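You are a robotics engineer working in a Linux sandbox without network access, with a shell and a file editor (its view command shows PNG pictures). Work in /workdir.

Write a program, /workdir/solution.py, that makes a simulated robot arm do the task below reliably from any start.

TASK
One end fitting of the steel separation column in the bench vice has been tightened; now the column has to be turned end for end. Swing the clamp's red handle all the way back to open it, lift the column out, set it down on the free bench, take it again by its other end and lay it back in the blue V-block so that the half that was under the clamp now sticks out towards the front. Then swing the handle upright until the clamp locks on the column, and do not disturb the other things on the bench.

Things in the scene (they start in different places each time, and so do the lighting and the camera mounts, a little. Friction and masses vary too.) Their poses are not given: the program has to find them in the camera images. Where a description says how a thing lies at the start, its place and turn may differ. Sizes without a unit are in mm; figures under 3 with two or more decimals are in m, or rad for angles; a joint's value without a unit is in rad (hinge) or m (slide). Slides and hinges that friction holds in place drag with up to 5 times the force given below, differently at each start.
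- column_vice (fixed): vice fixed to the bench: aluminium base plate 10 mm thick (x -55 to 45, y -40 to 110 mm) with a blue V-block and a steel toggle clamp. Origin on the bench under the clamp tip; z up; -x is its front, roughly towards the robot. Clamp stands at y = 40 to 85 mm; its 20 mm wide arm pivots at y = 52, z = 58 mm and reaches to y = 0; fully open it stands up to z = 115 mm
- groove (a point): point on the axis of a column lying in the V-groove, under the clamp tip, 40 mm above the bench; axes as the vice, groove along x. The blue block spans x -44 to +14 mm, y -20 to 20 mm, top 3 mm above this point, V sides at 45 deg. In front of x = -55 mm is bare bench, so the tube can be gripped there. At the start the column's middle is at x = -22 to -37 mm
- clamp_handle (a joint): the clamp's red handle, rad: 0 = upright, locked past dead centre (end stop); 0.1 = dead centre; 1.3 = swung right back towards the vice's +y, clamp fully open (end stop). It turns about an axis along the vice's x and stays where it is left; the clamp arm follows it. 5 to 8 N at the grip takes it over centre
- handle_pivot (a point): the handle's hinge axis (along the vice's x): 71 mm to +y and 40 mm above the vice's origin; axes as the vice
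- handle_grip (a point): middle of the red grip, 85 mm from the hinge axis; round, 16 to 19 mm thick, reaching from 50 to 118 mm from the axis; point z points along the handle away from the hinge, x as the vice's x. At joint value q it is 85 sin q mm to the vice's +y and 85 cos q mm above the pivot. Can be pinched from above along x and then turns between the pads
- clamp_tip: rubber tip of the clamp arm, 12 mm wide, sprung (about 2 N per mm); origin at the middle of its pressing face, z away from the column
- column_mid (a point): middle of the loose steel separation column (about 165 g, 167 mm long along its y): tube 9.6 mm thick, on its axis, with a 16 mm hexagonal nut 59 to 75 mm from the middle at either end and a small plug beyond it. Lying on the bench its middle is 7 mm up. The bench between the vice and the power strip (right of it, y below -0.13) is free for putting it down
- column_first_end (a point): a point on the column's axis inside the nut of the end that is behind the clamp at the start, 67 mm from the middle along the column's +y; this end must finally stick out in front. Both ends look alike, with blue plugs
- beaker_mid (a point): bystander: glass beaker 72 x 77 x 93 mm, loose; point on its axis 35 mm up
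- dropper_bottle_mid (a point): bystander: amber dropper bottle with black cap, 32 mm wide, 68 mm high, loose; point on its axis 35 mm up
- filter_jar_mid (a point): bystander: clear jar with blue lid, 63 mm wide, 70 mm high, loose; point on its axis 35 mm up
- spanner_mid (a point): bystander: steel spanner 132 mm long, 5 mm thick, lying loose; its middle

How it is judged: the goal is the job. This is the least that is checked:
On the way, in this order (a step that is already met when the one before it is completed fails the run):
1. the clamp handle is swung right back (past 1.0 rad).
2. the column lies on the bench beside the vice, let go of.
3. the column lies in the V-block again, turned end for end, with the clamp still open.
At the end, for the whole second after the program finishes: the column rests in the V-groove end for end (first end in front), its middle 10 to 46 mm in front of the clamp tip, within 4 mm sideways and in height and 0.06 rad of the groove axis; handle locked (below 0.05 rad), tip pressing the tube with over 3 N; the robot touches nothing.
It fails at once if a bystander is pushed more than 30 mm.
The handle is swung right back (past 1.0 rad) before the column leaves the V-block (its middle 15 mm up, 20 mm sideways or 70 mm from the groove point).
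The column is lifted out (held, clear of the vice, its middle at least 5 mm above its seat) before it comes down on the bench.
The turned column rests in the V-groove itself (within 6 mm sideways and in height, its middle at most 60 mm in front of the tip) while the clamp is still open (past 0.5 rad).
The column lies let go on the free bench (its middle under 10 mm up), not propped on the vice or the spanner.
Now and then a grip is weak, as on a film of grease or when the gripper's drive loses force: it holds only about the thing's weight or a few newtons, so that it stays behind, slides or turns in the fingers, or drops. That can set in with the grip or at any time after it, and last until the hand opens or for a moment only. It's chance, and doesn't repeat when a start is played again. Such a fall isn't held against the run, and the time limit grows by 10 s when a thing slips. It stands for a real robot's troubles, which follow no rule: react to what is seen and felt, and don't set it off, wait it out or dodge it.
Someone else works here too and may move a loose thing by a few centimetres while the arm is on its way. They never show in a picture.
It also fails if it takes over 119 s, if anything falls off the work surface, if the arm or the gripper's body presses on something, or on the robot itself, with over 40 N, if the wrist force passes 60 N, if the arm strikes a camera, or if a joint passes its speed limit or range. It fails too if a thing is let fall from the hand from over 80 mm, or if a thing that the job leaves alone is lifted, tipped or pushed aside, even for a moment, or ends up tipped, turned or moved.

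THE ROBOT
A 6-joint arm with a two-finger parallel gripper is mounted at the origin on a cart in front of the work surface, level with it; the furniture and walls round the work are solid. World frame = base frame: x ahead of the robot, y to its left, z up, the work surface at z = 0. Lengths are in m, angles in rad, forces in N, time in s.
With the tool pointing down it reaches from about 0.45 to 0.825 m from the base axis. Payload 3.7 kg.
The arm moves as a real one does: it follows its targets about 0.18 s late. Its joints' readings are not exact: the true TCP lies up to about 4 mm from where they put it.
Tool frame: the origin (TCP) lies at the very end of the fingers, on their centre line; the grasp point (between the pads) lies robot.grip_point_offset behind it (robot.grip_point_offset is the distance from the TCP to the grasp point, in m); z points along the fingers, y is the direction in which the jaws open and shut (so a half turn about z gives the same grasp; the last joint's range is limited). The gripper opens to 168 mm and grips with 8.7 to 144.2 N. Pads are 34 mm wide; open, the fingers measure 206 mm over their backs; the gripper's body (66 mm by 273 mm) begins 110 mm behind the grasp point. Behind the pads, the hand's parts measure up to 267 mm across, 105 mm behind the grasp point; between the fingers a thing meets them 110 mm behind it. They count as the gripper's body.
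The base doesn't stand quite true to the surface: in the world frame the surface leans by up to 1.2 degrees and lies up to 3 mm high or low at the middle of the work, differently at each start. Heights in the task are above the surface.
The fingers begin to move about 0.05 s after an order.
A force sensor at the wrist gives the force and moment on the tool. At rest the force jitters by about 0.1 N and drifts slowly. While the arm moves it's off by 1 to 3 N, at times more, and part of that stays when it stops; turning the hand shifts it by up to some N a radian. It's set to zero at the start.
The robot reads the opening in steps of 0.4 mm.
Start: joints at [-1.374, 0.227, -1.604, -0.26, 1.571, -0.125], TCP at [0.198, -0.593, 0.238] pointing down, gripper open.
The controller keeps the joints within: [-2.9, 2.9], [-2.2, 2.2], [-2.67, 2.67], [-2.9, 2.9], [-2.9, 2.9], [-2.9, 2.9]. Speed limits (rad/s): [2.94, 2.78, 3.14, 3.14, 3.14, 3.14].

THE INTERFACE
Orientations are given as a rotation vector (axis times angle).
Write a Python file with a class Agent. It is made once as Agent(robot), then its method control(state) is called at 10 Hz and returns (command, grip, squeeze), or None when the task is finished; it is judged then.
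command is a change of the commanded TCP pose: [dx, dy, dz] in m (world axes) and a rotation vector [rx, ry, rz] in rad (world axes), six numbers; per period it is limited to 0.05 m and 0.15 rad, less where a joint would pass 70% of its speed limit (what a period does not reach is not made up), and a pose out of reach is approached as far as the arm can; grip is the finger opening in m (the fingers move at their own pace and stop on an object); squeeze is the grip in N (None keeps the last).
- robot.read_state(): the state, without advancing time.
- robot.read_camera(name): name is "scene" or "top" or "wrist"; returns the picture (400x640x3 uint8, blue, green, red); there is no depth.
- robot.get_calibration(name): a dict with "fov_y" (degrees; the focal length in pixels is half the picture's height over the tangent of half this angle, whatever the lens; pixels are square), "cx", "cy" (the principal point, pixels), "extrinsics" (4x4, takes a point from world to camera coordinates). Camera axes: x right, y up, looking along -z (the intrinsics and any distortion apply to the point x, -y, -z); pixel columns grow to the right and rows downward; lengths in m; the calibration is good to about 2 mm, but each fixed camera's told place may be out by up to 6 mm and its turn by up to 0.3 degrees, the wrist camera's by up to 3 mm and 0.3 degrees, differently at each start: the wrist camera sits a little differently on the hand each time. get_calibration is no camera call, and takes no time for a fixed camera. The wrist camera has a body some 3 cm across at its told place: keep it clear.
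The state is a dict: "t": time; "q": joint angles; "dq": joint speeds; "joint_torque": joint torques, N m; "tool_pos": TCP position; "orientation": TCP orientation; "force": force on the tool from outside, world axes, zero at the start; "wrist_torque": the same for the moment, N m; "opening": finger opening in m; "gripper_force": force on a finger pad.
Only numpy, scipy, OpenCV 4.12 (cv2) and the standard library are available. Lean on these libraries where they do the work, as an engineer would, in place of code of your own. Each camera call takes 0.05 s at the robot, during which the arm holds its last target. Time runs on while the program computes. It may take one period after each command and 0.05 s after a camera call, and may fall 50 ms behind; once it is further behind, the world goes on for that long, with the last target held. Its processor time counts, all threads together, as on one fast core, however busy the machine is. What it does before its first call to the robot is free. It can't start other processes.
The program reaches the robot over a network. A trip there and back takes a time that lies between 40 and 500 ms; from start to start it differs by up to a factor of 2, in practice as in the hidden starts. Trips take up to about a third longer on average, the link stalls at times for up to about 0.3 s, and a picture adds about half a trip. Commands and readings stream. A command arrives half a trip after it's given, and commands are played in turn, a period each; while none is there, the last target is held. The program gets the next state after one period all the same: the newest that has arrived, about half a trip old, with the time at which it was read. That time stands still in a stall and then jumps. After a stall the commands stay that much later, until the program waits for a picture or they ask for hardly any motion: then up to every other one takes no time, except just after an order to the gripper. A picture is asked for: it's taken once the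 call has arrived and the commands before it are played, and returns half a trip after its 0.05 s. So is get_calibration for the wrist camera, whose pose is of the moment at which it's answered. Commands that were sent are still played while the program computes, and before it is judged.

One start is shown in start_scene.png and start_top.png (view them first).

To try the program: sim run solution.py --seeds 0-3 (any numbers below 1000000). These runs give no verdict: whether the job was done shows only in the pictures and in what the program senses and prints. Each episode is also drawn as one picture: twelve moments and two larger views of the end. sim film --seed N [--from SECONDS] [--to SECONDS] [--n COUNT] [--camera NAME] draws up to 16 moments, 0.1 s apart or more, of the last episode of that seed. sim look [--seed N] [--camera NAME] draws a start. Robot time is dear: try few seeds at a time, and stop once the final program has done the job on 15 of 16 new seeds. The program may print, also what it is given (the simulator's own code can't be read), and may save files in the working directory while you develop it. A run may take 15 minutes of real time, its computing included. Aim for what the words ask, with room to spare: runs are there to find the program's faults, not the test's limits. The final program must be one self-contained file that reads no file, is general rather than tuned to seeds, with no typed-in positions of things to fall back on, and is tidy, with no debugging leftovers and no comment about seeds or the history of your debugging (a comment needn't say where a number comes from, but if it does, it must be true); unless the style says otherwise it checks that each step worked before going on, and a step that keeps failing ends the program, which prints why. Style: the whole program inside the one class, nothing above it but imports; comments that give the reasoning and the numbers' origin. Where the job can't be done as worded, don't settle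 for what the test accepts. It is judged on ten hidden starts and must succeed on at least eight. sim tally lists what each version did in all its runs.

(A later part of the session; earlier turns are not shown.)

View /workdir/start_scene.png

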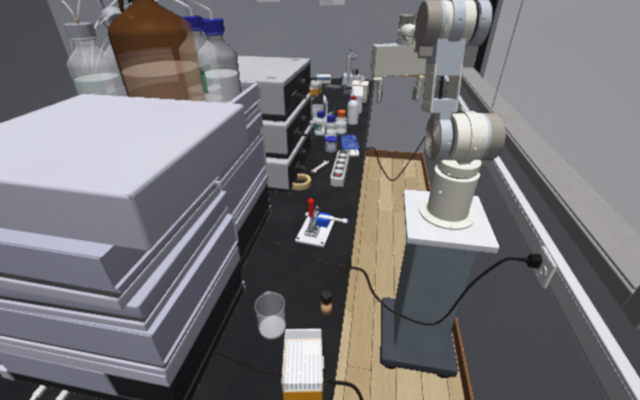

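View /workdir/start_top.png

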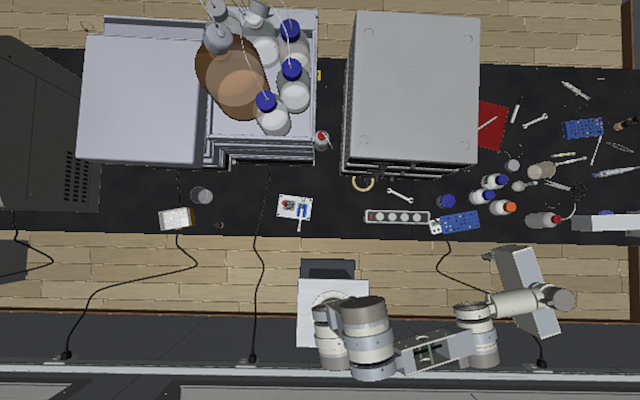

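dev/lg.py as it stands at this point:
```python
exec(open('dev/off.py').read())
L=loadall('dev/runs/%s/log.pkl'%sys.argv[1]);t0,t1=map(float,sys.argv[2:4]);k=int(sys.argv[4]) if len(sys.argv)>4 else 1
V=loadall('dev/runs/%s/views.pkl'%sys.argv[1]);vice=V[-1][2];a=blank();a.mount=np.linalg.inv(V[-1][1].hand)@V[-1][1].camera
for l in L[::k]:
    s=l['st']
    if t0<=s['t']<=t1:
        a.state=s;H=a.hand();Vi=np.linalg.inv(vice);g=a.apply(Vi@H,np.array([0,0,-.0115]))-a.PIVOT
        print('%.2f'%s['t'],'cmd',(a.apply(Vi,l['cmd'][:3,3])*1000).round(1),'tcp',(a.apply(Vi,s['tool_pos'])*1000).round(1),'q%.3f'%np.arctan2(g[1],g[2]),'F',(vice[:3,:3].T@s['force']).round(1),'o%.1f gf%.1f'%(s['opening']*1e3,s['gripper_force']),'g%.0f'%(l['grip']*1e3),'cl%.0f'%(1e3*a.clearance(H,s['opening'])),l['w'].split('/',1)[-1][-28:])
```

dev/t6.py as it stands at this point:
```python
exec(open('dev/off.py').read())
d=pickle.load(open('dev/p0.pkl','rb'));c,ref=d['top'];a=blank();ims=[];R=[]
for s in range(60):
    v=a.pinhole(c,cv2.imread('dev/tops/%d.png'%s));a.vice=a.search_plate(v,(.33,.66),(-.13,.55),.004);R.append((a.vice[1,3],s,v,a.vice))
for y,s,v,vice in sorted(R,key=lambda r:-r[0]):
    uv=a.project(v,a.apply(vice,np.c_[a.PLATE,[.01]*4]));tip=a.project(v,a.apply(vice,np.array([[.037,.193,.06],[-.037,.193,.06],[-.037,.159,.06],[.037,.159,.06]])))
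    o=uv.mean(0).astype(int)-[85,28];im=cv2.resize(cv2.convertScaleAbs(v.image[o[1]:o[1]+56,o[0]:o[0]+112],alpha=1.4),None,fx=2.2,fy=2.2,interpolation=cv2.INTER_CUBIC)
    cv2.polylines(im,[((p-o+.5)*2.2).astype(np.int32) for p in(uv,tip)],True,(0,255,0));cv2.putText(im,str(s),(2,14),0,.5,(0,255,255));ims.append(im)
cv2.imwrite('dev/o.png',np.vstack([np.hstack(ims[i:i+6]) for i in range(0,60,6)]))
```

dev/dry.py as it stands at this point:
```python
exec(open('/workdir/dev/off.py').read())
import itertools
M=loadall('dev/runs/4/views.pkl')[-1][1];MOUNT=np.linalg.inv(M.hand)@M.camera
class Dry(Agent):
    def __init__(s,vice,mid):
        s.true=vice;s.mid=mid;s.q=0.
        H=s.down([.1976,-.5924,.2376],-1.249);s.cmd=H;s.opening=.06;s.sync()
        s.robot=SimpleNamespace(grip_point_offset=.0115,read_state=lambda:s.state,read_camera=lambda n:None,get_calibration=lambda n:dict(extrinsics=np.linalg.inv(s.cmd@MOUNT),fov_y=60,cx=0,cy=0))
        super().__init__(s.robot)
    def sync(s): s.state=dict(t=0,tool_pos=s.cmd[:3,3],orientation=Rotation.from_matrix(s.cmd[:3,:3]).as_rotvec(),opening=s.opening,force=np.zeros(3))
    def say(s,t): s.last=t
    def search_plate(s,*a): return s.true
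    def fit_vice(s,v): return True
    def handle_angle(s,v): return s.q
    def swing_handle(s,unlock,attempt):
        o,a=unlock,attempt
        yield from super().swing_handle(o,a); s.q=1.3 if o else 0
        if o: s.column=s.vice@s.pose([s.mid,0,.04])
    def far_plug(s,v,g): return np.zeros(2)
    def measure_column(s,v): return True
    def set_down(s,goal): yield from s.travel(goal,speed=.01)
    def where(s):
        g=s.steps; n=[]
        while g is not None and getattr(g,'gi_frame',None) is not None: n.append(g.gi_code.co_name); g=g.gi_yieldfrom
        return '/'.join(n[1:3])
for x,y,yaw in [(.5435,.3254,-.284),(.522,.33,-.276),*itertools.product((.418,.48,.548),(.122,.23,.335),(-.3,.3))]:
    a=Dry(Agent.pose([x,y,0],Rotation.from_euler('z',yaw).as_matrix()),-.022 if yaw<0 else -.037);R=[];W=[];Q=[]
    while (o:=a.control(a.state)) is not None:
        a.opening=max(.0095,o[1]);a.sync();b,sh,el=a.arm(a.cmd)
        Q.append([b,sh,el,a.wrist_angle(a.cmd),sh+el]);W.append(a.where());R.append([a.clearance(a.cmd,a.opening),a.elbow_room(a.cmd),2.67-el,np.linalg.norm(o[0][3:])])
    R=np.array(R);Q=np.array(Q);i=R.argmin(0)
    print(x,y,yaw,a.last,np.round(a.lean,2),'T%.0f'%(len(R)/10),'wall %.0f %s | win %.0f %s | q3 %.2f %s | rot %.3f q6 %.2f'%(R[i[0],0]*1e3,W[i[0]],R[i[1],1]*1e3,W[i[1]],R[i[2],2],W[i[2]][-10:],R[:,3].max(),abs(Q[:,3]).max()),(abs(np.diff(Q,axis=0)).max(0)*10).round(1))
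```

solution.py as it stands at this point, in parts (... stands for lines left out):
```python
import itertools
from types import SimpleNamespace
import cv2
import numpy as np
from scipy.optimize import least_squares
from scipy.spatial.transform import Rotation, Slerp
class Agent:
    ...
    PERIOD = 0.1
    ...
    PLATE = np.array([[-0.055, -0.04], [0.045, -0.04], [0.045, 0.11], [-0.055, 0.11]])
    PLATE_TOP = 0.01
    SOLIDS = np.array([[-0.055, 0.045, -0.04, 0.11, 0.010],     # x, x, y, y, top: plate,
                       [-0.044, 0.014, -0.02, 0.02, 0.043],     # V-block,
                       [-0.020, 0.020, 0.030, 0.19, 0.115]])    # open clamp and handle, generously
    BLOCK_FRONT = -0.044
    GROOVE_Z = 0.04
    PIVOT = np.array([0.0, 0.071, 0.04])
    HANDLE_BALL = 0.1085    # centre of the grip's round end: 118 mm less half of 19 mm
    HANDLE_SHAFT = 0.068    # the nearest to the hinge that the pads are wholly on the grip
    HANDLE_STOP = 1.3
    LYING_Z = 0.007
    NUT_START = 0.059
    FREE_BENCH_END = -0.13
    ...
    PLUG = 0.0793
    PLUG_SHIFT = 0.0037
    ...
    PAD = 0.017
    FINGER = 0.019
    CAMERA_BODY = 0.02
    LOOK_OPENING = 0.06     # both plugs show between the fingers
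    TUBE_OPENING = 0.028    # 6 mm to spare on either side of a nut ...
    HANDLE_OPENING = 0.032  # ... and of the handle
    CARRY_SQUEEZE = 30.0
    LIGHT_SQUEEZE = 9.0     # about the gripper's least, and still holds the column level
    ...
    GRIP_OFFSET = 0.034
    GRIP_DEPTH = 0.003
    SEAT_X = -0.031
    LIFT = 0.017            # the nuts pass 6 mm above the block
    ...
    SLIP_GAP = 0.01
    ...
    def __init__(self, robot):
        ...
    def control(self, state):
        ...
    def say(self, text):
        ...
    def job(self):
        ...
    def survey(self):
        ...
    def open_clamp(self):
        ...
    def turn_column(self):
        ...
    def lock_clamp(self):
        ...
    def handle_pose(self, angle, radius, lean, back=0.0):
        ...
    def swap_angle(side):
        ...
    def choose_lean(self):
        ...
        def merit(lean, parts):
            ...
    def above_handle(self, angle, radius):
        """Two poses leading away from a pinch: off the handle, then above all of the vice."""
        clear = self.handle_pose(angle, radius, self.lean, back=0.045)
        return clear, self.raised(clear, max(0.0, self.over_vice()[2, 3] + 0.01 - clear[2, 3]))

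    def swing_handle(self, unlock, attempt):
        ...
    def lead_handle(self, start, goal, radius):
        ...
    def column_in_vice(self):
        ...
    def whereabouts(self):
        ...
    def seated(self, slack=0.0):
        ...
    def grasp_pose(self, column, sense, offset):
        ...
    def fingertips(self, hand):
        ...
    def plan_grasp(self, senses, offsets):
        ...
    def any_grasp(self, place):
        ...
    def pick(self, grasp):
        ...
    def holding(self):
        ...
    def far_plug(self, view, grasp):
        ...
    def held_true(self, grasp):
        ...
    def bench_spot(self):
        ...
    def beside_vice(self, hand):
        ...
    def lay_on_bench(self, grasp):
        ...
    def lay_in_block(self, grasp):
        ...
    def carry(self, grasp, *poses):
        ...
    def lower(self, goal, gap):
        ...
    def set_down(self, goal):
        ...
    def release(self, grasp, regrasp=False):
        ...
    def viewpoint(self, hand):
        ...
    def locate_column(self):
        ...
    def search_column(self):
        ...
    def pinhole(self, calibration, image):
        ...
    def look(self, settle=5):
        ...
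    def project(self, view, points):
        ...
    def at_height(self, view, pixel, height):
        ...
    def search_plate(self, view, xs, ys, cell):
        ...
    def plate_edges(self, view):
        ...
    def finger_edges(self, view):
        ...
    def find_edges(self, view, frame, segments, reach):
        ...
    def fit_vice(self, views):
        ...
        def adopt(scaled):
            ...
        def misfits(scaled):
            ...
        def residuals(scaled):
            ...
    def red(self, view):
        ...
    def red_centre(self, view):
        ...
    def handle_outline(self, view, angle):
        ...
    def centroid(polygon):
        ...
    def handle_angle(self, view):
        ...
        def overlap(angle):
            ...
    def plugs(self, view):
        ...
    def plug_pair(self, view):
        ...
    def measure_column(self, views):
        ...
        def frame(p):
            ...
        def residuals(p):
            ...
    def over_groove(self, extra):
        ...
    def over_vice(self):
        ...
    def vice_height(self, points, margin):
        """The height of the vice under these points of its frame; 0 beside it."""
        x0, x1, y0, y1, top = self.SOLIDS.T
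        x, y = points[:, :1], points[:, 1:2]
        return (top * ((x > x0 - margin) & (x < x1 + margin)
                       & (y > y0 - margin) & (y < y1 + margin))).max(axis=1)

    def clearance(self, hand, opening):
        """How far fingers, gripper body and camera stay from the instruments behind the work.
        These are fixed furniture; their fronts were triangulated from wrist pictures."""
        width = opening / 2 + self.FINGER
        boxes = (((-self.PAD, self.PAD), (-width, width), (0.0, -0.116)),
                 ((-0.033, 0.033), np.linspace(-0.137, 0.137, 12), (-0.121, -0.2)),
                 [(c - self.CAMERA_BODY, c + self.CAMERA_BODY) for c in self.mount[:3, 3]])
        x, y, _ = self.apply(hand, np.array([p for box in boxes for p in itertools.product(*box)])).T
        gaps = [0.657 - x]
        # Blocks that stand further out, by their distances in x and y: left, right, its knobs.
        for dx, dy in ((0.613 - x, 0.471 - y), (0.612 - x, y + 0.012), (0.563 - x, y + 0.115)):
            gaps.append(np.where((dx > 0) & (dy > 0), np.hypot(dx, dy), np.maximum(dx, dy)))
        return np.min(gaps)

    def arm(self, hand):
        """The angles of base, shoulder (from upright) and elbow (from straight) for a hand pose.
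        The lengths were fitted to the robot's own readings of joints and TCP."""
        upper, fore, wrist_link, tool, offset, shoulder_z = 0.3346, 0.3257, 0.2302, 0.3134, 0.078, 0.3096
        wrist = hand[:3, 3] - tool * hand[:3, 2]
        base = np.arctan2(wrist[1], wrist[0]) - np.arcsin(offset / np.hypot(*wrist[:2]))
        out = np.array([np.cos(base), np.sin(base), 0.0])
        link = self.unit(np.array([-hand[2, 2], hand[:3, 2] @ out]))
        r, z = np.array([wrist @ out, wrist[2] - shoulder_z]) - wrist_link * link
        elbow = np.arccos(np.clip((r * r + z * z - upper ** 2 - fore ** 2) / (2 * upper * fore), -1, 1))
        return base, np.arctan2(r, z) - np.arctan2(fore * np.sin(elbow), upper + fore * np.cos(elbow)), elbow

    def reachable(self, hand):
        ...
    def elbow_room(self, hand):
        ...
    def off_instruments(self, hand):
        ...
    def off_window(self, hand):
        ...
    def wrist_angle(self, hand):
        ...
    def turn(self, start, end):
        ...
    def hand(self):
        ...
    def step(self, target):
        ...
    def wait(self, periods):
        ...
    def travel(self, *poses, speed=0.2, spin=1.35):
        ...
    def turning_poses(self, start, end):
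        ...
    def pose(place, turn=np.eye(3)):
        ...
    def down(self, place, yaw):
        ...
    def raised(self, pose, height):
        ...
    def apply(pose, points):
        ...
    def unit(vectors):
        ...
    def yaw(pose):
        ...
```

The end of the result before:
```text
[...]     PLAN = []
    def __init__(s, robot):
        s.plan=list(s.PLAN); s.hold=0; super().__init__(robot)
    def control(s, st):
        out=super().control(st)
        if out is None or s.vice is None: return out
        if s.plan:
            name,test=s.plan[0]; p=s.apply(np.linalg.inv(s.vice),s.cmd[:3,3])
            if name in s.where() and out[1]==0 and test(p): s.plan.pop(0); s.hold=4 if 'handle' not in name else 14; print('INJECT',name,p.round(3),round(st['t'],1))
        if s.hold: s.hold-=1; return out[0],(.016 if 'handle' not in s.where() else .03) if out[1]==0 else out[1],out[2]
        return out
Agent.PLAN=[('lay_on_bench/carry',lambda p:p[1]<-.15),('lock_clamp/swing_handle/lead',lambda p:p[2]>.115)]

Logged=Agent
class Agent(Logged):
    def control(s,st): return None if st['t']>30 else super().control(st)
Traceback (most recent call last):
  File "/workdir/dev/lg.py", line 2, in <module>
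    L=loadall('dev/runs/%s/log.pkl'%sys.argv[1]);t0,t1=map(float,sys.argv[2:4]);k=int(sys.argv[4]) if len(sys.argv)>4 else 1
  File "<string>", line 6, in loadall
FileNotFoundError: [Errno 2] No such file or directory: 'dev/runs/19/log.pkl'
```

```bash
cd /workdir && python3 dev/lg.py 16 24 37 2 | cut -c1-190; python3 - <<'E'
exec(open('dev/off.py').read())
d=loadall('dev/p0.pkl')[0]
for n,(x0,y0,x1,y1) in (('scene',(0,60,320,300)),('top',(0,20,320,260))):
    im=d[n][1][y0:y1,x0:x1];im=cv2.resize(im,None,fx=4,fy=4,interpolation=cv2.INTER_CUBIC)
    for x in range(x0,x1,20): cv2.putText(im,str(x),((x-x0)*4,12),0,.4,(0,255,255));cv2.line(im,((x-x0)*4+2,14),((x-x0)*4+2,22),(0,255,255))
    for y in range(y0,y1,20): cv2.putText(im,str(y),(10,(y-y0)*4+6),0,.4,(0,255,255));cv2.line(im,(0,(y-y0)*4+2),(8,(y-y0)*4+2),(0,255,255))
    cv2.imwrite('dev/z_%s.png'%n,im);print(d[n][0])
E
```

View /workdir/dev/z_scene.png

View /workdir/dev/z_top.png

```text
24.17 cmd [-65.   -0.1  59.2] tcp [-65.    0.1  67.1] q-1.073 F [0.6 0.7 0.2] o57.6 gf0.0 g28 cl140 pick/travel
24.38 cmd [-65.   -0.1  52. ] tcp [-64.9   0.1  66.4] q-1.080 F [0.3 0.8 0.3] o30.7 gf0.0 g28 cl140 pick/travel
24.58 cmd [-64.9  -0.1  44.8] tcp [-65.    0.1  63.1] q-1.116 F [0.2 1.1 0.1] o28.0 gf0.0 g28 cl140 pick/travel
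24.77 cmd [-64.9  -0.   39.8] tcp [-65.    0.   57.8] q-1.179 F [1.  0.8 0.4] o28.0 gf0.0 g28 cl140 pick/travel
24.98 cmd [-64.8  -0.   37.3] tcp [-65.1  -0.1  50.2] q-1.275 F [0.8 1.4 0.1] o28.0 gf0.0 g28 cl140 pick/travel
25.18 cmd [-64.8  -0.   37. ] tcp [-65.1  -0.1  43.5] q-1.363 F [0.3 0.9 0.5] o28.0 gf0.0 g28 cl140 pick/wait
25.38 cmd [-64.8  -0.   37. ] tcp [-65.   -0.1  39.3] q-1.420 F [ 0.4  1.2 -0.1] o28.0 gf0.0 g0 cl140 pick/look/look/wait
25.56 cmd [-64.8  -0.   37. ] tcp [-64.8  -0.   37.5] q-1.444 F [0.7 1.3 0.5] o28.0 gf0.0 g0 cl140 pick/look/look/wait
25.76 cmd [-64.8  -0.   37. ] tcp [-64.7   0.1  37.3] q-1.447 F [0.6 1.1 0.4] o26.2 gf0.0 g0 cl140 pick/look/look/wait
26.44 cmd [-64.9  -0.   38.9] tcp [-64.7   0.2  37.2] q-1.448 F [0.8 4.2 2.8] o9.0 gf30.0 g0 cl140 pick/travel
26.64 cmd [-64.9  -0.   44.1] tcp [-64.7   0.2  37.2] q-1.449 F [0.8 4.2 3.1] o9.0 gf30.0 g0 cl140 pick/travel
26.84 cmd [-65.   -0.1  49.7] tcp [-64.9   0.1  37.2] q-1.448 F [4.5 6.7 2.9] o9.0 gf30.0 g0 cl140 pick/travel
27.04 cmd [-65.1  -0.1  53.5] tcp [-66.3  -1.1  39. ] q-1.427 F [ 0.6  2.5 -1.6] o9.0 gf30.0 g0 cl141 pick/travel
27.22 cmd [-65.1  -0.1  54. ] tcp [-65.6  -0.9  44.4] q-1.353 F [ 0.5  0.7 -2. ] o9.0 gf30.0 g0 cl140 ick/held_true/look/look/wait
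27.43 cmd [-64.6  -1.6  54. ] tcp [-64.8  -0.3  51. ] q-1.265 F [ 0.4  1.2 -1.4] o9.0 gf30.0 g0 cl140 lay_on_bench/carry
28.10 cmd [-61.1 -13.3  54.1] tcp [-65.1  -0.2  53.9] q-1.228 F [ 0.7  0.8 -0.9] o9.0 gf30.0 g0 cl140 lay_on_bench/carry
28.30 cmd [-54.  -36.7  54.2] tcp [-65.   -0.1  54.1] q-1.225 F [ 0.3  1.1 -1.1] o9.0 gf30.0 g0 cl140 lay_on_bench/carry
28.51 cmd [-43.  -69.7  52.6] tcp [-63.5  -5.4  54.1] q-1.248 F [ 0.2  1.1 -2.3] o9.0 gf30.0 g0 cl139 lay_on_bench/carry
28.70 cmd [ -29.9 -102.9   47.2] tcp [-58.8 -21.   54.1] q-1.299 F [ 0.6  1.3 -1.9] o9.0 gf30.0 g0 cl138 lay_on_bench/carry
28.87 cmd [ -15.2 -134.7   38. ] tcp [-51.5 -42.9  54.2] q-1.349 F [ 1.2  2.2 -0.9] o9.0 gf30.0 g0 cl135 lay_on_bench/carry
29.11 cmd [  -2.2 -160.7   28.6] tcp [-36.9 -82.2  51.6] q-1.421 F [ 0.9  1.6 -0.9] o9.0 gf30.0 g0 cl127 lay_on_bench/carry
29.31 cmd [   5.6 -176.3   22.9] tcp [ -22.7 -114.7   45.7] q-1.479 F [ 1.7  0.5 -1.4] o9.0 gf30.0 g0 cl119 lay_on_bench/carry
29.51 cmd [   8.2 -181.5   21. ] tcp [  -8.9 -145.    35.6] q-1.538 F [-0.2  0.4 -2.6] o9.0 gf30.0 g0 cl103 lay_on_bench/carry
29.68 cmd [   8.2 -181.5   21. ] tcp [  -0.1 -165.2   27.8] q-1.574 F [ 0.3 -0.  -1.7] o9.0 gf30.0 g0 cl82 nch/held_true/look/look/wait
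30.34 cmd [   8.2 -181.5   20.1] tcp [   8.2 -181.    21.3] q-1.599 F [ 0.3  0.8 -1.6] o9.0 gf30.0 g0 cl70 lay_on_bench/set_down
30.52 cmd [   8.2 -181.5   17.5] tcp [   8.2 -181.3   21.1] q-1.600 F [ 0.6  0.9 -1.7] o9.0 gf30.0 g0 cl70 lay_on_bench/set_down
30.74 cmd [   8.3 -181.4   13.4] tcp [   8.3 -181.4   21. ] q-1.601 F [ 0.8  0.8 -1.6] o9.3 gf9.0 g0 cl70 lay_on_bench/set_down
30.93 cmd [   8.4 -181.4    9.9] tcp [   8.7 -181.4   19.9] q-1.605 F [ 0.6  0.4 -1.4] o9.3 gf9.0 g0 cl70 lay_on_bench/set_down
31.14 cmd [   8.4 -181.4    8.2] tcp [   9.1 -181.3   16.9] q-1.617 F [ 0.2  0.6 -1.1] o9.3 gf9.0 g0 cl69 lay_on_bench/set_down
31.34 cmd [   8.4 -181.4    8. ] tcp [   8.4 -181.4   12.4] q-1.635 F [ 0.4 -0.3 -1.2] o9.3 gf9.0 g0 cl70 lay_on_bench/set_down
31.55 cmd [   8.4 -181.4    7.7] tcp [   8.3 -181.4    9.3] q-1.647 F [ 0.3  0.2 -1.9] o9.3 gf9.0 g0 cl70 lay_on_bench/set_down
31.75 cmd [   8.4 -181.4    7.4] tcp [   8.4 -181.4    8.3] q-1.651 F [ 0.5  0.3 -1.5] o9.3 gf9.0 g0 cl70 lay_on_bench/set_down
31.95 cmd [   8.4 -181.4    7.1] tcp [   8.5 -181.3    8.2] q-1.651 F [ 0.7  0.2 -1.7] o9.3 gf9.0 g0 cl70 lay_on_bench/set_down
32.15 cmd [   8.4 -181.4    6.8] tcp [   8.4 -181.3    7.7] q-1.653 F [ 0.3  0.1 -1.3] o9.3 gf9.0 g0 cl70 lay_on_bench/set_down
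32.35 cmd [   8.4 -181.4    6.5] tcp [   8.4 -181.3    7.4] q-1.654 F [ 0.6  0.1 -1.6] o9.3 gf9.0 g0 cl70 lay_on_bench/set_down
32.55 cmd [   8.4 -181.4    6.2] tcp [   8.4 -181.3    7.1] q-1.656 F [ 0.4  0.  -1.7] o9.3 gf9.0 g0 cl70 lay_on_bench/set_down
32.74 cmd [   8.4 -181.4    5.9] tcp [   8.4 -181.4    6.8] q-1.657 F [ 0.4  0.2 -1.3] o9.3 gf9.0 g0 cl70 lay_on_bench/set_down
32.94 cmd [   8.4 -181.4    5.6] tcp [   8.4 -181.4    6.5] q-1.658 F [ 0.1  0.4 -1.5] o9.3 gf9.0 g0 cl70 lay_on_bench/set_down
33.14 cmd [   8.4 -181.4    5.3] tcp [   8.4 -181.4    6.2] q-1.659 F [ 0.4  0.5 -1.6] o9.3 gf9.0 g0 cl70 lay_on_bench/set_down
33.35 cmd [   8.4 -181.4    5. ] tcp [   8.4 -181.4    5.9] q-1.660 F [ 0.2  0.5 -1.5] o9.3 gf9.0 g0 cl70 lay_on_bench/set_down
33.53 cmd [   8.4 -181.4    4.7] tcp [   8.4 -181.4    5.6] q-1.661 F [ 0.1  0.7 -1.6] o9.3 gf9.0 g0 cl70 lay_on_bench/set_down
33.75 cmd [   8.4 -181.4    4.4] tcp [   8.4 -181.4    5.3] q-1.663 F [ 0.4  0.5 -1.5] o9.3 gf9.0 g0 cl70 lay_on_bench/set_down
33.95 cmd [   8.5 -181.4    4.1] tcp [   8.4 -181.4    5. ] q-1.664 F [ 0.   0.4 -1.5] o9.3 gf9.0 g0 cl70 lay_on_bench/set_down
34.13 cmd [   8.5 -181.4    3.8] tcp [   8.4 -181.4    4.7] q-1.665 F [ 0.5  0.3 -1.3] o9.3 gf9.0 g0 cl70 lay_on_bench/set_down
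34.33 cmd [   8.5 -181.4    3.5] tcp [   8.4 -181.4    4.4] q-1.666 F [ 0.2  0.3 -1.1] o9.3 gf9.0 g0 cl70 lay_on_bench/set_down
34.51 cmd [   8.5 -181.4    3.2] tcp [   8.5 -181.4    4.1] q-1.667 F [ 0.2  0.4 -0.9] o9.3 gf9.0 g0 cl70 lay_on_bench/set_down
34.70 cmd [   8.5 -181.4    3.9] tcp [   8.5 -181.4    3.9] q-1.668 F [-1.1  0.6  0.9] o9.3 gf9.0 g0 cl70 lay_on_bench/set_down
34.93 cmd [   8.5 -181.4    3.9] tcp [   8.7 -181.3    3.8] q-1.669 F [-5.9  0.7 10.1] o9.3 gf9.0 g19 cl70 lay_on_bench/release/wait
35.08 cmd [   8.4 -181.4    5.1] tcp [   8.9 -181.3    3.7] q-1.669 F [-6.7  0.5 12.3] o9.3 gf9.0 g19 cl70 lay_on_bench/release/travel
35.34 cmd [   8.3 -181.4   13.9] tcp [   8.4 -181.4    3.5] q-1.670 F [0.4 0.4 0.5] o18.3 gf0.0 g19 cl70 lay_on_bench/release/travel
35.55 cmd [   8.1 -181.5   23.9] tcp [   8.4 -181.4    3.8] q-1.668 F [0.3 0.7 0.3] o19.1 gf0.0 g19 cl70 lay_on_bench/release/travel
35.73 cmd [   8.  -181.6   32.6] tcp [   7.5 -181.5    5.7] q-1.661 F [ 0.5  1.4 -0.5] o19.1 gf0.0 g19 cl70 lay_on_bench/release/travel
35.92 cmd [   8.2 -181.7   33.9] tcp [   7.6 -181.5   14.3] q-1.627 F [0.3 0.1 0.6] o19.1 gf0.0 g60 cl70 lay_on_bench/release/travel
36.13 cmd [   9.8 -182.9   33.9] tcp [   8.4 -181.5   25.6] q-1.582 F [-0.8  0.2 -0. ] o19.1 gf0.0 g60 cl70 lay_on_bench/release/travel
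36.35 cmd [  13.1 -185.2   33.9] tcp [   8.7 -181.5   33.3] q-1.552 F [0.4 0.4 0.6] o23.2 gf0.0 g60 cl70 lay_on_bench/release/travel
36.52 cmd [  17.8 -188.5   33.9] tcp [   8.3 -181.7   33.7] q-1.550 F [0.7 0.8 0.1] o48.6 gf0.0 g60 cl69 lay_on_bench/release/travel
36.75 cmd [  22.8 -191.9   33.9] tcp [  10.  -183.    33.6] q-1.551 F [ 0.3  0.5 -0.2] o59.8 gf0.0 g60 cl67 lay_on_bench/release/travel
36.94 cmd [  27.6 -195.4   33.9] tcp [  13.4 -185.4   33.5] q-1.551 F [-1.   0.1 -0.1] o59.8 gf0.0 g60 cl73 lay_on_bench/release/travel
{'fov_y': 62.28431658558549, 'cx': 317.1961857514209, 'cy': 191.86406366293565, 'extrinsics': array([[-0.9779, -0.2085,  0.0133,  0.5235],
       [ 0.1243, -0.5296,  0.8391, -0.0888],
       [-0.1679,  0.8222,  0.5438, -1.2343],
       [ 0.    ,  0.    ,  0.    ,  1.    ]])}
{'fov_y': 60.47301611208833, 'cx': 322.0598289932045, 'cy': 202.8969019133022, 'extrinsics': array([[-0.0192, -0.9998,  0.0063,  0.0835],
       [ 0.9996, -0.0191,  0.0195, -0.4714],
       [-0.0193,  0.0066,  0.9998, -1.5491],
       [ 0.    ,  0.    ,  0.    ,  1.    ]])}
```

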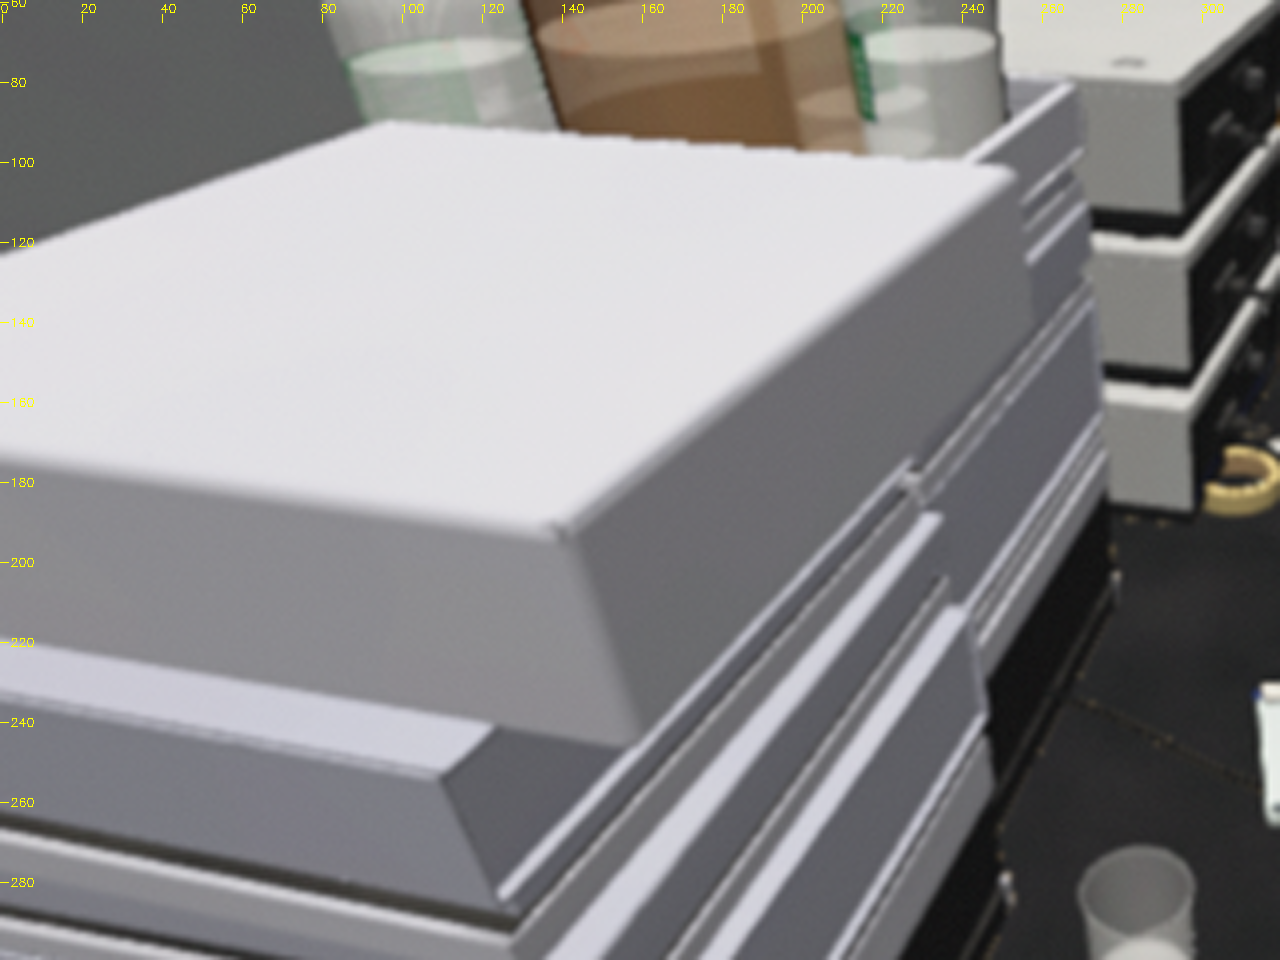

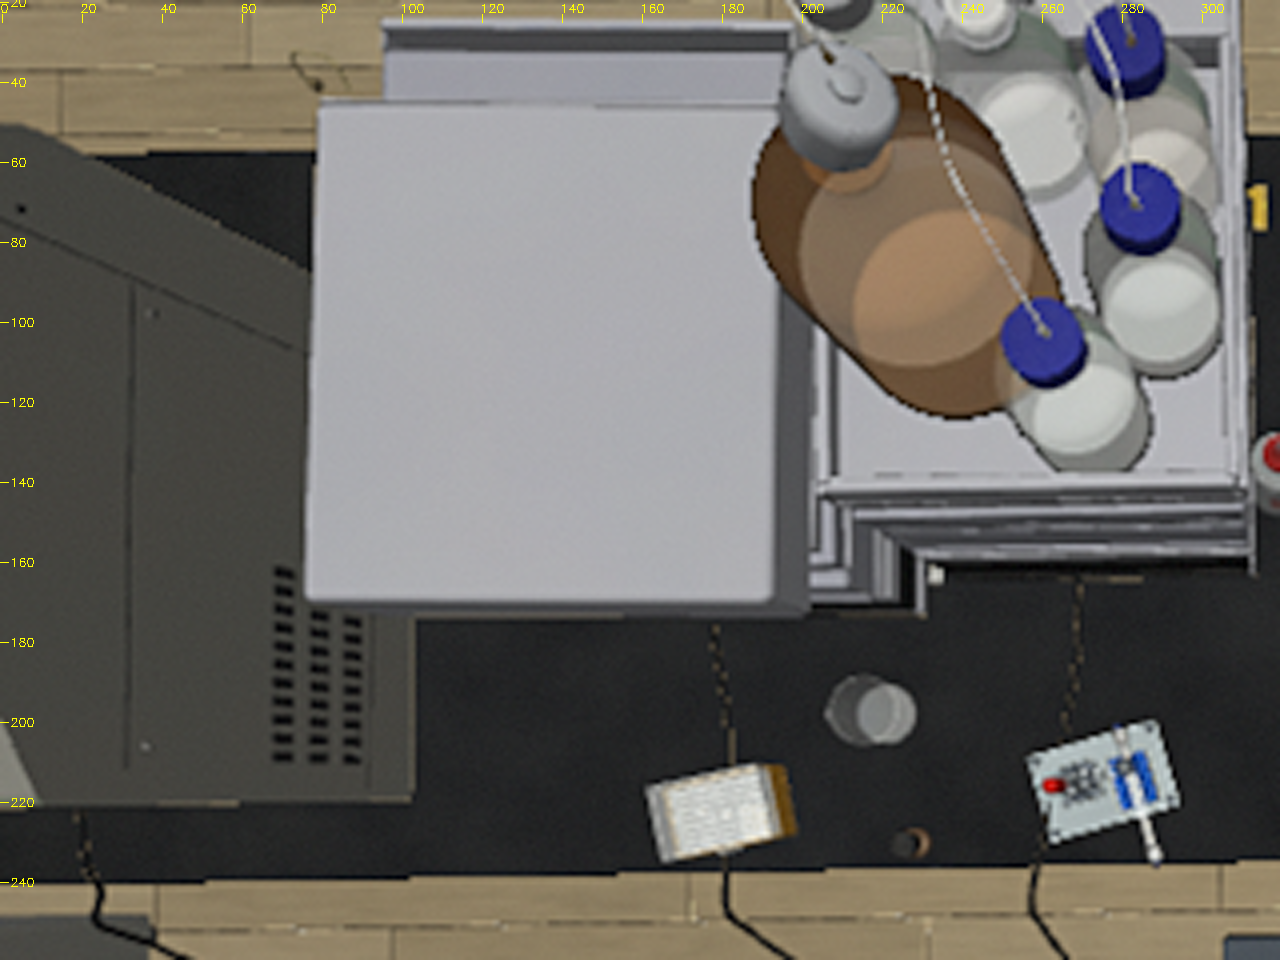

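```bash
cd /workdir && python3 - <<'E'
src=open('dev/dry.py').read().split('for x,y,yaw in')[0];exec(src)
d=loadall('dev/p0.pkl')[0];a=blank();S,T=[a.pinhole(*d[n]) for n in('scene','top')]
for nm,s,t in [('box top FR',(253,102),(192.5,169.5)),('box top FL',(140,193),(76,169)),('box bot FR',(257.5,138),(201,172.5)),('box top BR',(96,90),(194,46)),('tray FR',(267,81),(309,140)),('mid foot',(279,209),(312,163)),('left foot',(251,284),(230,173)),('left ledge',(240,211),(220,169))]:
    f=least_squares(lambda p:np.r_[a.project(S,p)-s,a.project(T,p)-t],[.6,.5,.3]);print(nm,f.x,f.fun.round(1))
a=Dry(Agent.pose([.475,.301,-.009],Rotation.from_euler('z',.11).as_matrix()),-.03);k=0
while (o:=a.control(a.state)) is not None:
    a.opening=max(.0095,o[1]);a.sync();k+=1
    if 160<k<200:
        c=a.apply(a.cmd,np.array([[x,y,-.2] for x in(-.033,.033) for y in (-.137,.137)]));print(k,a.where(),a.cmd[:3,3],c[np.argmax(c[:,0]+c[:,1])],round(a.clearance(a.cmd,a.opening),4))
print(a.lean)
E
```

```text
box top FR [0.573  0.4654 0.5281] [ 0.6  0.1 -0.3 -0.9]
box top FL [0.5764 0.8099 0.5301] [-0.2 -0.1  0.3  0.5]
box bot FR [0.5709 0.466  0.4513] [ 0.3  0.  -0.1 -0.4]
box top BR [0.9461 0.4571 0.523 ] [-0.1 -0.   0.1  0.1]
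tray FR [0.6673 0.1162 0.4757] [ 1.2  0.2 -0.4 -1.2]
mid foot [0.6562 0.117  0.0054] [ 0.3  0.  -0.1 -0.4]
left foot [0.6199 0.4877 0.0127] [ 0.7  0.1 -0.3 -1. ]
left ledge [0.6248 0.4687 0.2512] [ 3.6  0.5 -1.8 -5.3]
161 open_clamp/swing_handle [0.46   0.437  0.0364] [0.5925 0.4849 0.2364] 0.0205
162 open_clamp/swing_handle [0.4599 0.4373 0.0354] [0.5925 0.4851 0.2354] 0.0205
163 open_clamp/swing_handle [0.4599 0.4374 0.0348] [0.5925 0.4853 0.2348] 0.0205
164 open_clamp/swing_handle [0.4599 0.4374 0.0348] [0.5925 0.4853 0.2348] 0.0205
165 open_clamp/swing_handle [0.4599 0.4374 0.0348] [0.5925 0.4853 0.2348] 0.0205
166 open_clamp/swing_handle [0.4599 0.4374 0.0348] [0.5925 0.4853 0.2348] 0.0205
167 open_clamp/swing_handle [0.4599 0.4374 0.0348] [0.5925 0.4853 0.2348] 0.0205
168 open_clamp/swing_handle [0.4599 0.4374 0.0348] [0.5925 0.4853 0.2348] 0.0205
169 open_clamp/swing_handle [0.4599 0.4374 0.0348] [0.5925 0.4853 0.2348] 0.0205
170 open_clamp/swing_handle [0.4599 0.4374 0.0364] [0.5925 0.4853 0.2364] 0.0205
171 open_clamp/swing_handle [0.4599 0.4374 0.0411] [0.5925 0.4853 0.2411] 0.0205
172 open_clamp/swing_handle [0.4599 0.4374 0.049 ] [0.5925 0.4853 0.249 ] 0.0205
173 open_clamp/swing_handle [0.4599 0.4374 0.06  ] [0.5925 0.4853 0.26  ] 0.0205
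174 open_clamp/swing_handle [0.4599 0.4374 0.0742] [0.5925 0.4853 0.2742] 0.0205
175 open_clamp/swing_handle [0.4599 0.4374 0.0915] [0.5925 0.4853 0.2915] 0.0205
176 open_clamp/swing_handle [0.4599 0.4374 0.1104] [0.5925 0.4853 0.3104] 0.0205
177 open_clamp/swing_handle [0.4599 0.4374 0.1293] [0.5925 0.4853 0.3293] 0.0205
178 open_clamp/swing_handle [0.4599 0.4374 0.1466] [0.5925 0.4853 0.3466] 0.0205
179 open_clamp/swing_handle [0.4599 0.4374 0.1608] [0.5925 0.4853 0.3608] 0.0205
180 open_clamp/swing_handle [0.4599 0.4374 0.1718] [0.5925 0.4853 0.3718] 0.0205
181 open_clamp/swing_handle [0.4599 0.4374 0.1797] [0.5925 0.4853 0.3797] 0.0205
182 open_clamp/swing_handle [0.4599 0.4374 0.1844] [0.5925 0.4853 0.3844] 0.0205
183 open_clamp/swing_handle [0.4599 0.4374 0.186 ] [0.5925 0.4853 0.386 ] 0.0205
184 open_clamp/travel [0.4593 0.4367 0.1859] [0.5924 0.4831 0.3859] 0.0206
185 open_clamp/travel [0.4576 0.4347 0.1857] [0.5921 0.4767 0.3857] 0.0209
186 open_clamp/travel [0.4546 0.4313 0.1854] [0.5912 0.4658 0.3854] 0.0224
187 open_clamp/travel [0.4504 0.4265 0.1849] [0.5893 0.4504 0.3849] 0.0314
188 open_clamp/travel [0.4451 0.4204 0.1842] [0.5856 0.4304 0.3842] 0.049
189 open_clamp/travel [0.4385 0.4129 0.1835] [0.5793 0.4058 0.3835] 0.0734
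190 open_clamp/travel [0.4314 0.4047 0.1826] [0.57   0.3791 0.3826] 0.087
191 open_clamp/travel [0.4242 0.3965 0.1818] [0.5582 0.3529 0.3818] 0.0988
192 open_clamp/travel [0.4171 0.3883 0.1809] [0.5442 0.3274 0.3809] 0.1128
193 open_clamp/travel [0.41   0.3802 0.1801] [0.3401 0.5025 0.3801] 0.1206
194 open_clamp/travel [0.4028 0.372  0.1793] [0.3497 0.5025 0.3793] 0.1215
195 open_clamp/travel [0.3958 0.3638 0.1783] [0.3602 0.5001 0.3783] 0.1274
196 open_clamp/travel [0.3902 0.3554 0.176 ] [0.371 0.495 0.376] 0.1354
197 open_clamp/travel [0.3871 0.3467 0.1714] [0.3815 0.4875 0.3714] 0.1373
198 open_clamp/travel [0.3865 0.3376 0.1644] [0.3913 0.4785 0.3644] 0.1408
199 open_clamp/travel [0.3883 0.3283 0.1551] [0.4005 0.4687 0.3551] 0.1448
(np.float64(0.0), np.float64(0.0), 0.0)
```

```bash
cd /workdir && cp solution.py dev/v16.py && python3 - <<'E'
exec(open('dev/ed.py').read());e=Ed()
e.between('    def clearance(self, hand, opening):','    def arm(self, hand):','''    def clearance(self, hand, opening):
        """How far fingers, gripper body, wrist and camera stay from the instruments behind the
        work. These are fixed furniture; their fronts were triangulated from pictures."""
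        width = opening / 2 + self.FINGER
        boxes = (((-self.PAD, self.PAD), (-width, width), (0.0, -0.116)),
                 ((-0.033, 0.033), np.linspace(-0.137, 0.137, 12), np.linspace(-0.121, -0.275, 5)),
                 ((-0.04, 0.04), (-0.04, 0.04), (-0.32, -0.37, -0.42)),
                 [(c - self.CAMERA_BODY, c + self.CAMERA_BODY) for c in self.mount[:3, 3]])
        x, y, z = self.apply(hand, np.array([p for box in boxes for p in itertools.product(*box)])).T
        gaps = [0.657 - x]
        # Blocks that stand further out, by their distances along the axes: the left stack, the
        # box that overhangs on top of it, the right stack and its knobs.
        for block in ((0.613 - x, 0.471 - y), (0.57 - x, 0.462 - y, 0.44 - z),
                      (0.612 - x, y + 0.012), (0.563 - x, y + 0.115)):
            gaps.append(np.linalg.norm(np.maximum(block, 0), axis=0) + np.minimum(np.max(block, axis=0), 0))
        return np.min(gaps)

''')
e.r('''        return clear, self.raised(clear, max(0.0, self.over_vice()[2, 3] + 0.01 - clear[2, 3]))
''','''        high = self.raised(clear, max(0.0, self.over_vice()[2, 3] + 0.01 - clear[2, 3]))
        return clear, self.off_instruments(high)
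''')
e.save()
E
cat > dev/dry3.py <<'E'
exec(open('/workdir/dev/dry.py').read().split('for x,y,yaw in')[0])
from multiprocessing import Pool
def parts(a,H):
    boxes=(((-0.033,0.033),np.linspace(-.137,.137,24),np.linspace(-.121,-.275,12)),((-.04,.04),(-.04,.04),np.linspace(-.27,-.42,8)))
    x,y,z=a.apply(H,np.array([p for b in boxes for p in itertools.product(*b)])).T
    b=(.57-x,.462-y,.44-z);return (np.linalg.norm(np.maximum(b,0),axis=0)+np.minimum(np.max(b,axis=0),0)).min()
def one(p):
    x,y,yaw=p
    a=Dry(Agent.pose([x,y,0],Rotation.from_euler('z',yaw).as_matrix()),-.022 if yaw<0 else -.037);R=[];W=[];cpu=0
    while True:
        t=time.process_time();o=a.control(a.state);cpu=max(cpu,time.process_time()-t)
        if o is None: break
        a.opening=max(.0095,o[1]);a.sync();b,sh,el=a.arm(a.cmd)
        W.append(a.where());R.append([a.clearance(a.cmd,a.opening),a.elbow_room(a.cmd),2.67-el,parts(a,a.cmd) if a.cmd[1,3]>.25 else 1])
    R=np.array(R);i=R.argmin(0)
    return '%s %s %s T%.0f wall %.0f %s | win %.0f | q3 %.2f | box %.0f %s cpu %.2f'%(p,a.last,np.round(a.lean,2),len(R)/10,R[i[0],0]*1e3,W[i[0]],R[i[1],1]*1e3,R[i[2],2],R[i[3],3]*1e3,W[i[3]],cpu)
if __name__=='__main__':
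    with Pool(4) as P:
        for l in P.imap(one,[(.475,.301,.11),*itertools.product((.418,.45,.48,.51,.548),(.122,.26,.30,.335),(-.3,0,.3))]):print(l)
E
time OMP_NUM_THREADS=1 python3 dev/dry3.py
```

```text
(0.475, 0.301, 0.11) done [0. 0. 0.] T60 wall 19 lock_clamp/swing_handle | win 49 | q3 0.14 | box 19 lock_clamp/swing_handle cpu 0.07
(0.418, 0.122, -0.3) done [0. 0. 0.] T59 wall 21 turn_column/lay_in_block | win 19 | q3 0.06 | box 174 open_clamp/swing_handle cpu 0.07
(0.418, 0.122, 0) done [0. 0. 0.] T60 wall 22 turn_column/lay_in_block | win 16 | q3 0.06 | box 167 open_clamp/swing_handle cpu 0.08
(0.418, 0.122, 0.3) done [0. 0. 0.] T60 wall 25 turn_column/lay_in_block | win 18 | q3 0.06 | box 154 open_clamp/swing_handle cpu 0.07
(0.418, 0.26, -0.3) done [0. 0. 0.] T60 wall 32 turn_column/lay_on_bench | win 36 | q3 0.11 | box 62 open_clamp/swing_handle cpu 0.08
(0.418, 0.26, 0) done [0. 0. 0.] T59 wall 30 turn_column/lay_on_bench | win 31 | q3 0.12 | box 40 open_clamp/swing_handle cpu 0.08
(0.418, 0.26, 0.3) done [0. 0. 0.] T59 wall 31 turn_column/lay_on_bench | win 31 | q3 0.11 | box 68 open_clamp/travel cpu 0.08
(0.418, 0.3, -0.3) done [0. 0. 0.] T60 wall 26 turn_column/lay_on_bench | win 49 | q3 0.10 | box 37 open_clamp/swing_handle cpu 0.08
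(0.418, 0.3, 0) done [0. 0. 0.] T60 wall 25 turn_column/lay_on_bench | win 31 | q3 0.11 | box 33 lock_clamp/swing_handle cpu 0.08
(0.418, 0.3, 0.3) done [0. 0. 0.] T59 wall 25 turn_column/lay_on_bench | win 31 | q3 0.12 | box 56 open_clamp/swing_handle cpu 0.08
(0.418, 0.335, -0.3) done [0.  0.  0.2] T61 wall 26 turn_column/lay_on_bench | win 47 | q3 0.08 | box 49 open_clamp/swing_handle cpu 0.08
(0.418, 0.335, 0) done [0. 0. 0.] T61 wall 25 turn_column/lay_on_bench | win 45 | q3 0.09 | box 30 open_clamp/swing_handle cpu 0.08
(0.418, 0.335, 0.3) done [0. 0. 0.] T60 wall 25 turn_column/lay_on_bench | win 30 | q3 0.12 | box 49 lock_clamp/travel cpu 0.08
(0.45, 0.122, -0.3) done [0. 0. 0.] T59 wall 20 open_clamp/swing_handle | win 30 | q3 0.08 | box 166 open_clamp/swing_handle cpu 0.08
(0.45, 0.122, 0) done [0. 0. 0.] T59 wall 22 turn_column/lay_in_block | win 31 | q3 0.06 | box 165 open_clamp/swing_handle cpu 0.08
(0.45, 0.122, 0.3) done [0. 0. 0.] T58 wall 23 turn_column/lay_in_block | win 31 | q3 0.06 | box 142 open_clamp/swing_handle cpu 0.08
(0.45, 0.26, -0.3) done [0. 0. 0.] T60 wall 20 open_clamp/swing_handle | win 53 | q3 0.11 | box 36 open_clamp/swing_handle cpu 0.08
(0.45, 0.26, 0) done [0. 0. 0.] T59 wall 30 turn_column/lay_on_bench | win 34 | q3 0.12 | box 34 open_clamp/swing_handle cpu 0.08
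(0.45, 0.26, 0.3) done [0. 0. 0.] T59 wall 31 turn_column/lay_on_bench | win 31 | q3 0.14 | box 40 lock_clamp/swing_handle cpu 0.08
(0.45, 0.3, -0.3) done [0. 0. 0.] T60 wall 20 open_clamp/swing_handle | win 49 | q3 0.10 | box 24 open_clamp/swing_handle cpu 0.08
(0.45, 0.3, 0) done [0. 0. 0.] T60 wall 22 lock_clamp/swing_handle | win 49 | q3 0.12 | box 22 lock_clamp/swing_handle cpu 0.07
(0.45, 0.3, 0.3) done [0. 0. 0.] T59 wall 25 turn_column/lay_on_bench | win 31 | q3 0.14 | box 33 open_clamp/swing_handle cpu 0.07
(0.45, 0.335, -0.3) done [0.  0.  0.2] T61 wall 23 open_clamp/swing_handle | win 47 | q3 0.11 | box 41 open_clamp/swing_handle cpu 0.07
(0.45, 0.335, 0) done [0. 0. 0.] T61 wall 22 lock_clamp/swing_handle | win 47 | q3 0.13 | box 22 lock_clamp/swing_handle cpu 0.08
(0.45, 0.335, 0.3) done [0. 0. 0.] T60 wall 23 lock_clamp/swing_handle | win 46 | q3 0.14 | box 23 lock_clamp/swing_handle cpu 0.08
(0.48, 0.122, -0.3) done [0.   0.15 0.2 ] T59 wall 16 lock_clamp/swing_handle | win 41 | q3 0.08 | box 238 open_clamp/swing_handle cpu 0.08
(0.48, 0.122, 0) done [0. 0. 0.] T58 wall 23 turn_column/lay_in_block | win 31 | q3 0.08 | box 152 open_clamp/swing_handle cpu 0.08
(0.48, 0.122, 0.3) done [0. 0. 0.] T58 wall 23 turn_column/lay_in_block | win 31 | q3 0.08 | box 137 open_clamp/swing_handle cpu 0.08
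(0.48, 0.26, -0.3) done [0.   0.15 0.2 ] T60 wall 16 lock_clamp/swing_handle | win 53 | q3 0.12 | box 92 survey/travel cpu 0.08
(0.48, 0.26, 0) done [0. 0. 0.] T60 wall 22 open_clamp/swing_handle | win 53 | q3 0.14 | box 32 open_clamp/swing_handle cpu 0.08
(0.48, 0.26, 0.3) done [0. 0. 0.] T59 wall 31 lock_clamp/swing_handle | win 38 | q3 0.14 | box 31 lock_clamp/swing_handle cpu 0.08
(0.48, 0.3, -0.3) done [0.   0.15 0.2 ] T61 wall 16 lock_clamp/swing_handle | win 49 | q3 0.13 | box 77 open_clamp/swing_handle cpu 0.07
(0.48, 0.3, 0) done [0.  0.  0.2] T60 wall 16 open_clamp/swing_handle | win 49 | q3 0.14 | box 46 open_clamp/swing_handle cpu 0.08
(0.48, 0.3, 0.3) done [0. 0. 0.] T60 wall 22 open_clamp/swing_handle | win 49 | q3 0.14 | box 22 open_clamp/swing_handle cpu 0.08
(0.48, 0.335, -0.3) done [0.   0.15 0.2 ] T61 wall 16 lock_clamp/swing_handle | win 47 | q3 0.13 | box 44 open_clamp/swing_handle cpu 0.08
(0.48, 0.335, 0) done [0.  0.1 0.4] T61 wall 16 open_clamp/swing_handle | win 47 | q3 0.14 | box 63 open_clamp/swing_handle cpu 0.08
(0.48, 0.335, 0.3) done [0. 0. 0.] T60 wall -1 lock_clamp/swing_handle | win 47 | q3 0.14 | box -1 lock_clamp/swing_handle cpu 0.08
(0.51, 0.122, -0.3) done [0.35 0.35 0.2 ] T59 wall 17 open_clamp/swing_handle | win 66 | q3 0.08 | box 243 open_clamp/swing_handle cpu 0.08
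(0.51, 0.122, 0) done [0.45 0.1  0.  ] T58 wall 17 open_clamp/swing_handle | win 48 | q3 0.08 | box 153 open_clamp/swing_handle cpu 0.08
(0.51, 0.122, 0.3) done [0. 0. 0.] T58 wall 23 turn_column/lay_in_block | win 33 | q3 0.08 | box 137 open_clamp/swing_handle cpu 0.08
(0.51, 0.26, -0.3) done [0.35 0.35 0.2 ] T60 wall 17 open_clamp/swing_handle | win 53 | q3 0.13 | box 63 survey/travel cpu 0.07
(0.51, 0.26, 0) done [0.45 0.1  0.  ] T59 wall 17 open_clamp/swing_handle | win 53 | q3 0.14 | box 35 open_clamp/swing_handle cpu 0.07
(0.51, 0.26, 0.3) done [0. 0. 0.] T59 wall 20 lock_clamp/swing_handle | win 53 | q3 0.14 | box 20 lock_clamp/swing_handle cpu 0.07
(0.51, 0.3, -0.3) done [0.35 0.35 0.2 ] T60 wall 17 open_clamp/swing_handle | win 49 | q3 0.13 | box 58 survey/travel cpu 0.07
(0.51, 0.3, 0) done [0.35 0.1  0.2 ] T60 wall 18 open_clamp/swing_handle | win 49 | q3 0.14 | box 47 open_clamp/swing_handle cpu 0.08
(0.51, 0.3, 0.3) done [0.2 0.  0. ] T59 wall 14 lock_clamp/swing_handle | win 49 | q3 0.14 | box 25 open_clamp/swing_handle cpu 0.08
(0.51, 0.335, -0.3) done [0.35 0.35 0.2 ] T60 wall 17 open_clamp/swing_handle | win 47 | q3 0.13 | box 46 open_clamp/swing_handle cpu 0.08
(0.51, 0.335, 0) done [0.25 0.2  0.4 ] T60 wall 16 open_clamp/swing_handle | win 47 | q3 0.14 | box 60 open_clamp/swing_handle cpu 0.08
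(0.51, 0.335, 0.3) done [0.5  0.15 0.  ] T59 wall 13 open_clamp/swing_handle | win 47 | q3 0.14 | box 19 lock_clamp/swing_handle cpu 0.07
(0.548, 0.122, -0.3) done [0.5 0.5 0.4] T59 wall 16 open_clamp/swing_handle | win 66 | q3 0.08 | box 317 open_clamp/swing_handle cpu 0.07
(0.548, 0.122, 0) done [0.7  0.45 0.  ] T58 wall 17 open_clamp/swing_handle | win 66 | q3 0.08 | box 182 open_clamp/swing_handle cpu 0.07
(0.548, 0.122, 0.3) done [0.8  0.15 0.  ] T57 wall 16 lock_clamp/swing_handle | win 66 | q3 0.08 | box 141 lock_clamp/swing_handle cpu 0.07
(0.548, 0.26, -0.3) done [0.5 0.5 0.4] T60 wall 16 open_clamp/swing_handle | win 53 | q3 0.13 | box 26 survey/travel cpu 0.07
(0.548, 0.26, 0) done [0.7  0.45 0.  ] T58 wall 17 open_clamp/swing_handle | win 53 | q3 0.14 | box 45 open_clamp/swing_handle cpu 0.07
(0.548, 0.26, 0.3) done [0.75 0.2  0.2 ] T59 wall 15 open_clamp/swing_handle | win 53 | q3 0.14 | box 52 open_clamp/swing_handle cpu 0.07
(0.548, 0.3, -0.3) done [0.5 0.5 0.4] T60 wall 16 open_clamp/swing_handle | win 49 | q3 0.13 | box 21 survey/travel cpu 0.07
(0.548, 0.3, 0) done [0.65 0.45 0.2 ] T59 wall 17 lock_clamp/swing_handle | win 49 | q3 0.14 | box 47 open_clamp/swing_handle cpu 0.08
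(0.548, 0.3, 0.3) done [0.75 0.35 0.2 ] T59 wall 16 lock_clamp/swing_handle | win 49 | q3 0.14 | box 41 open_clamp/travel cpu 0.08
(0.548, 0.335, -0.3) done [0.5 0.5 0.2] T61 wall -4 open_clamp/swing_handle | win 47 | q3 0.13 | box 21 survey/travel cpu 0.08
(0.548, 0.335, 0) done [0.6  0.45 0.4 ] T60 wall 16 lock_clamp/swing_handle | win 47 | q3 0.14 | box 55 open_clamp/swing_handle cpu 0.08
(0.548, 0.335, 0.3) done [0.7  0.35 0.4 ] T59 wall 8 open_clamp/swing_handle | win 47 | q3 0.14 | box 41 open_clamp/swing_handle cpu 0.07

real	0m5.929s
user	0m21.123s
sys	0m0.167s
```

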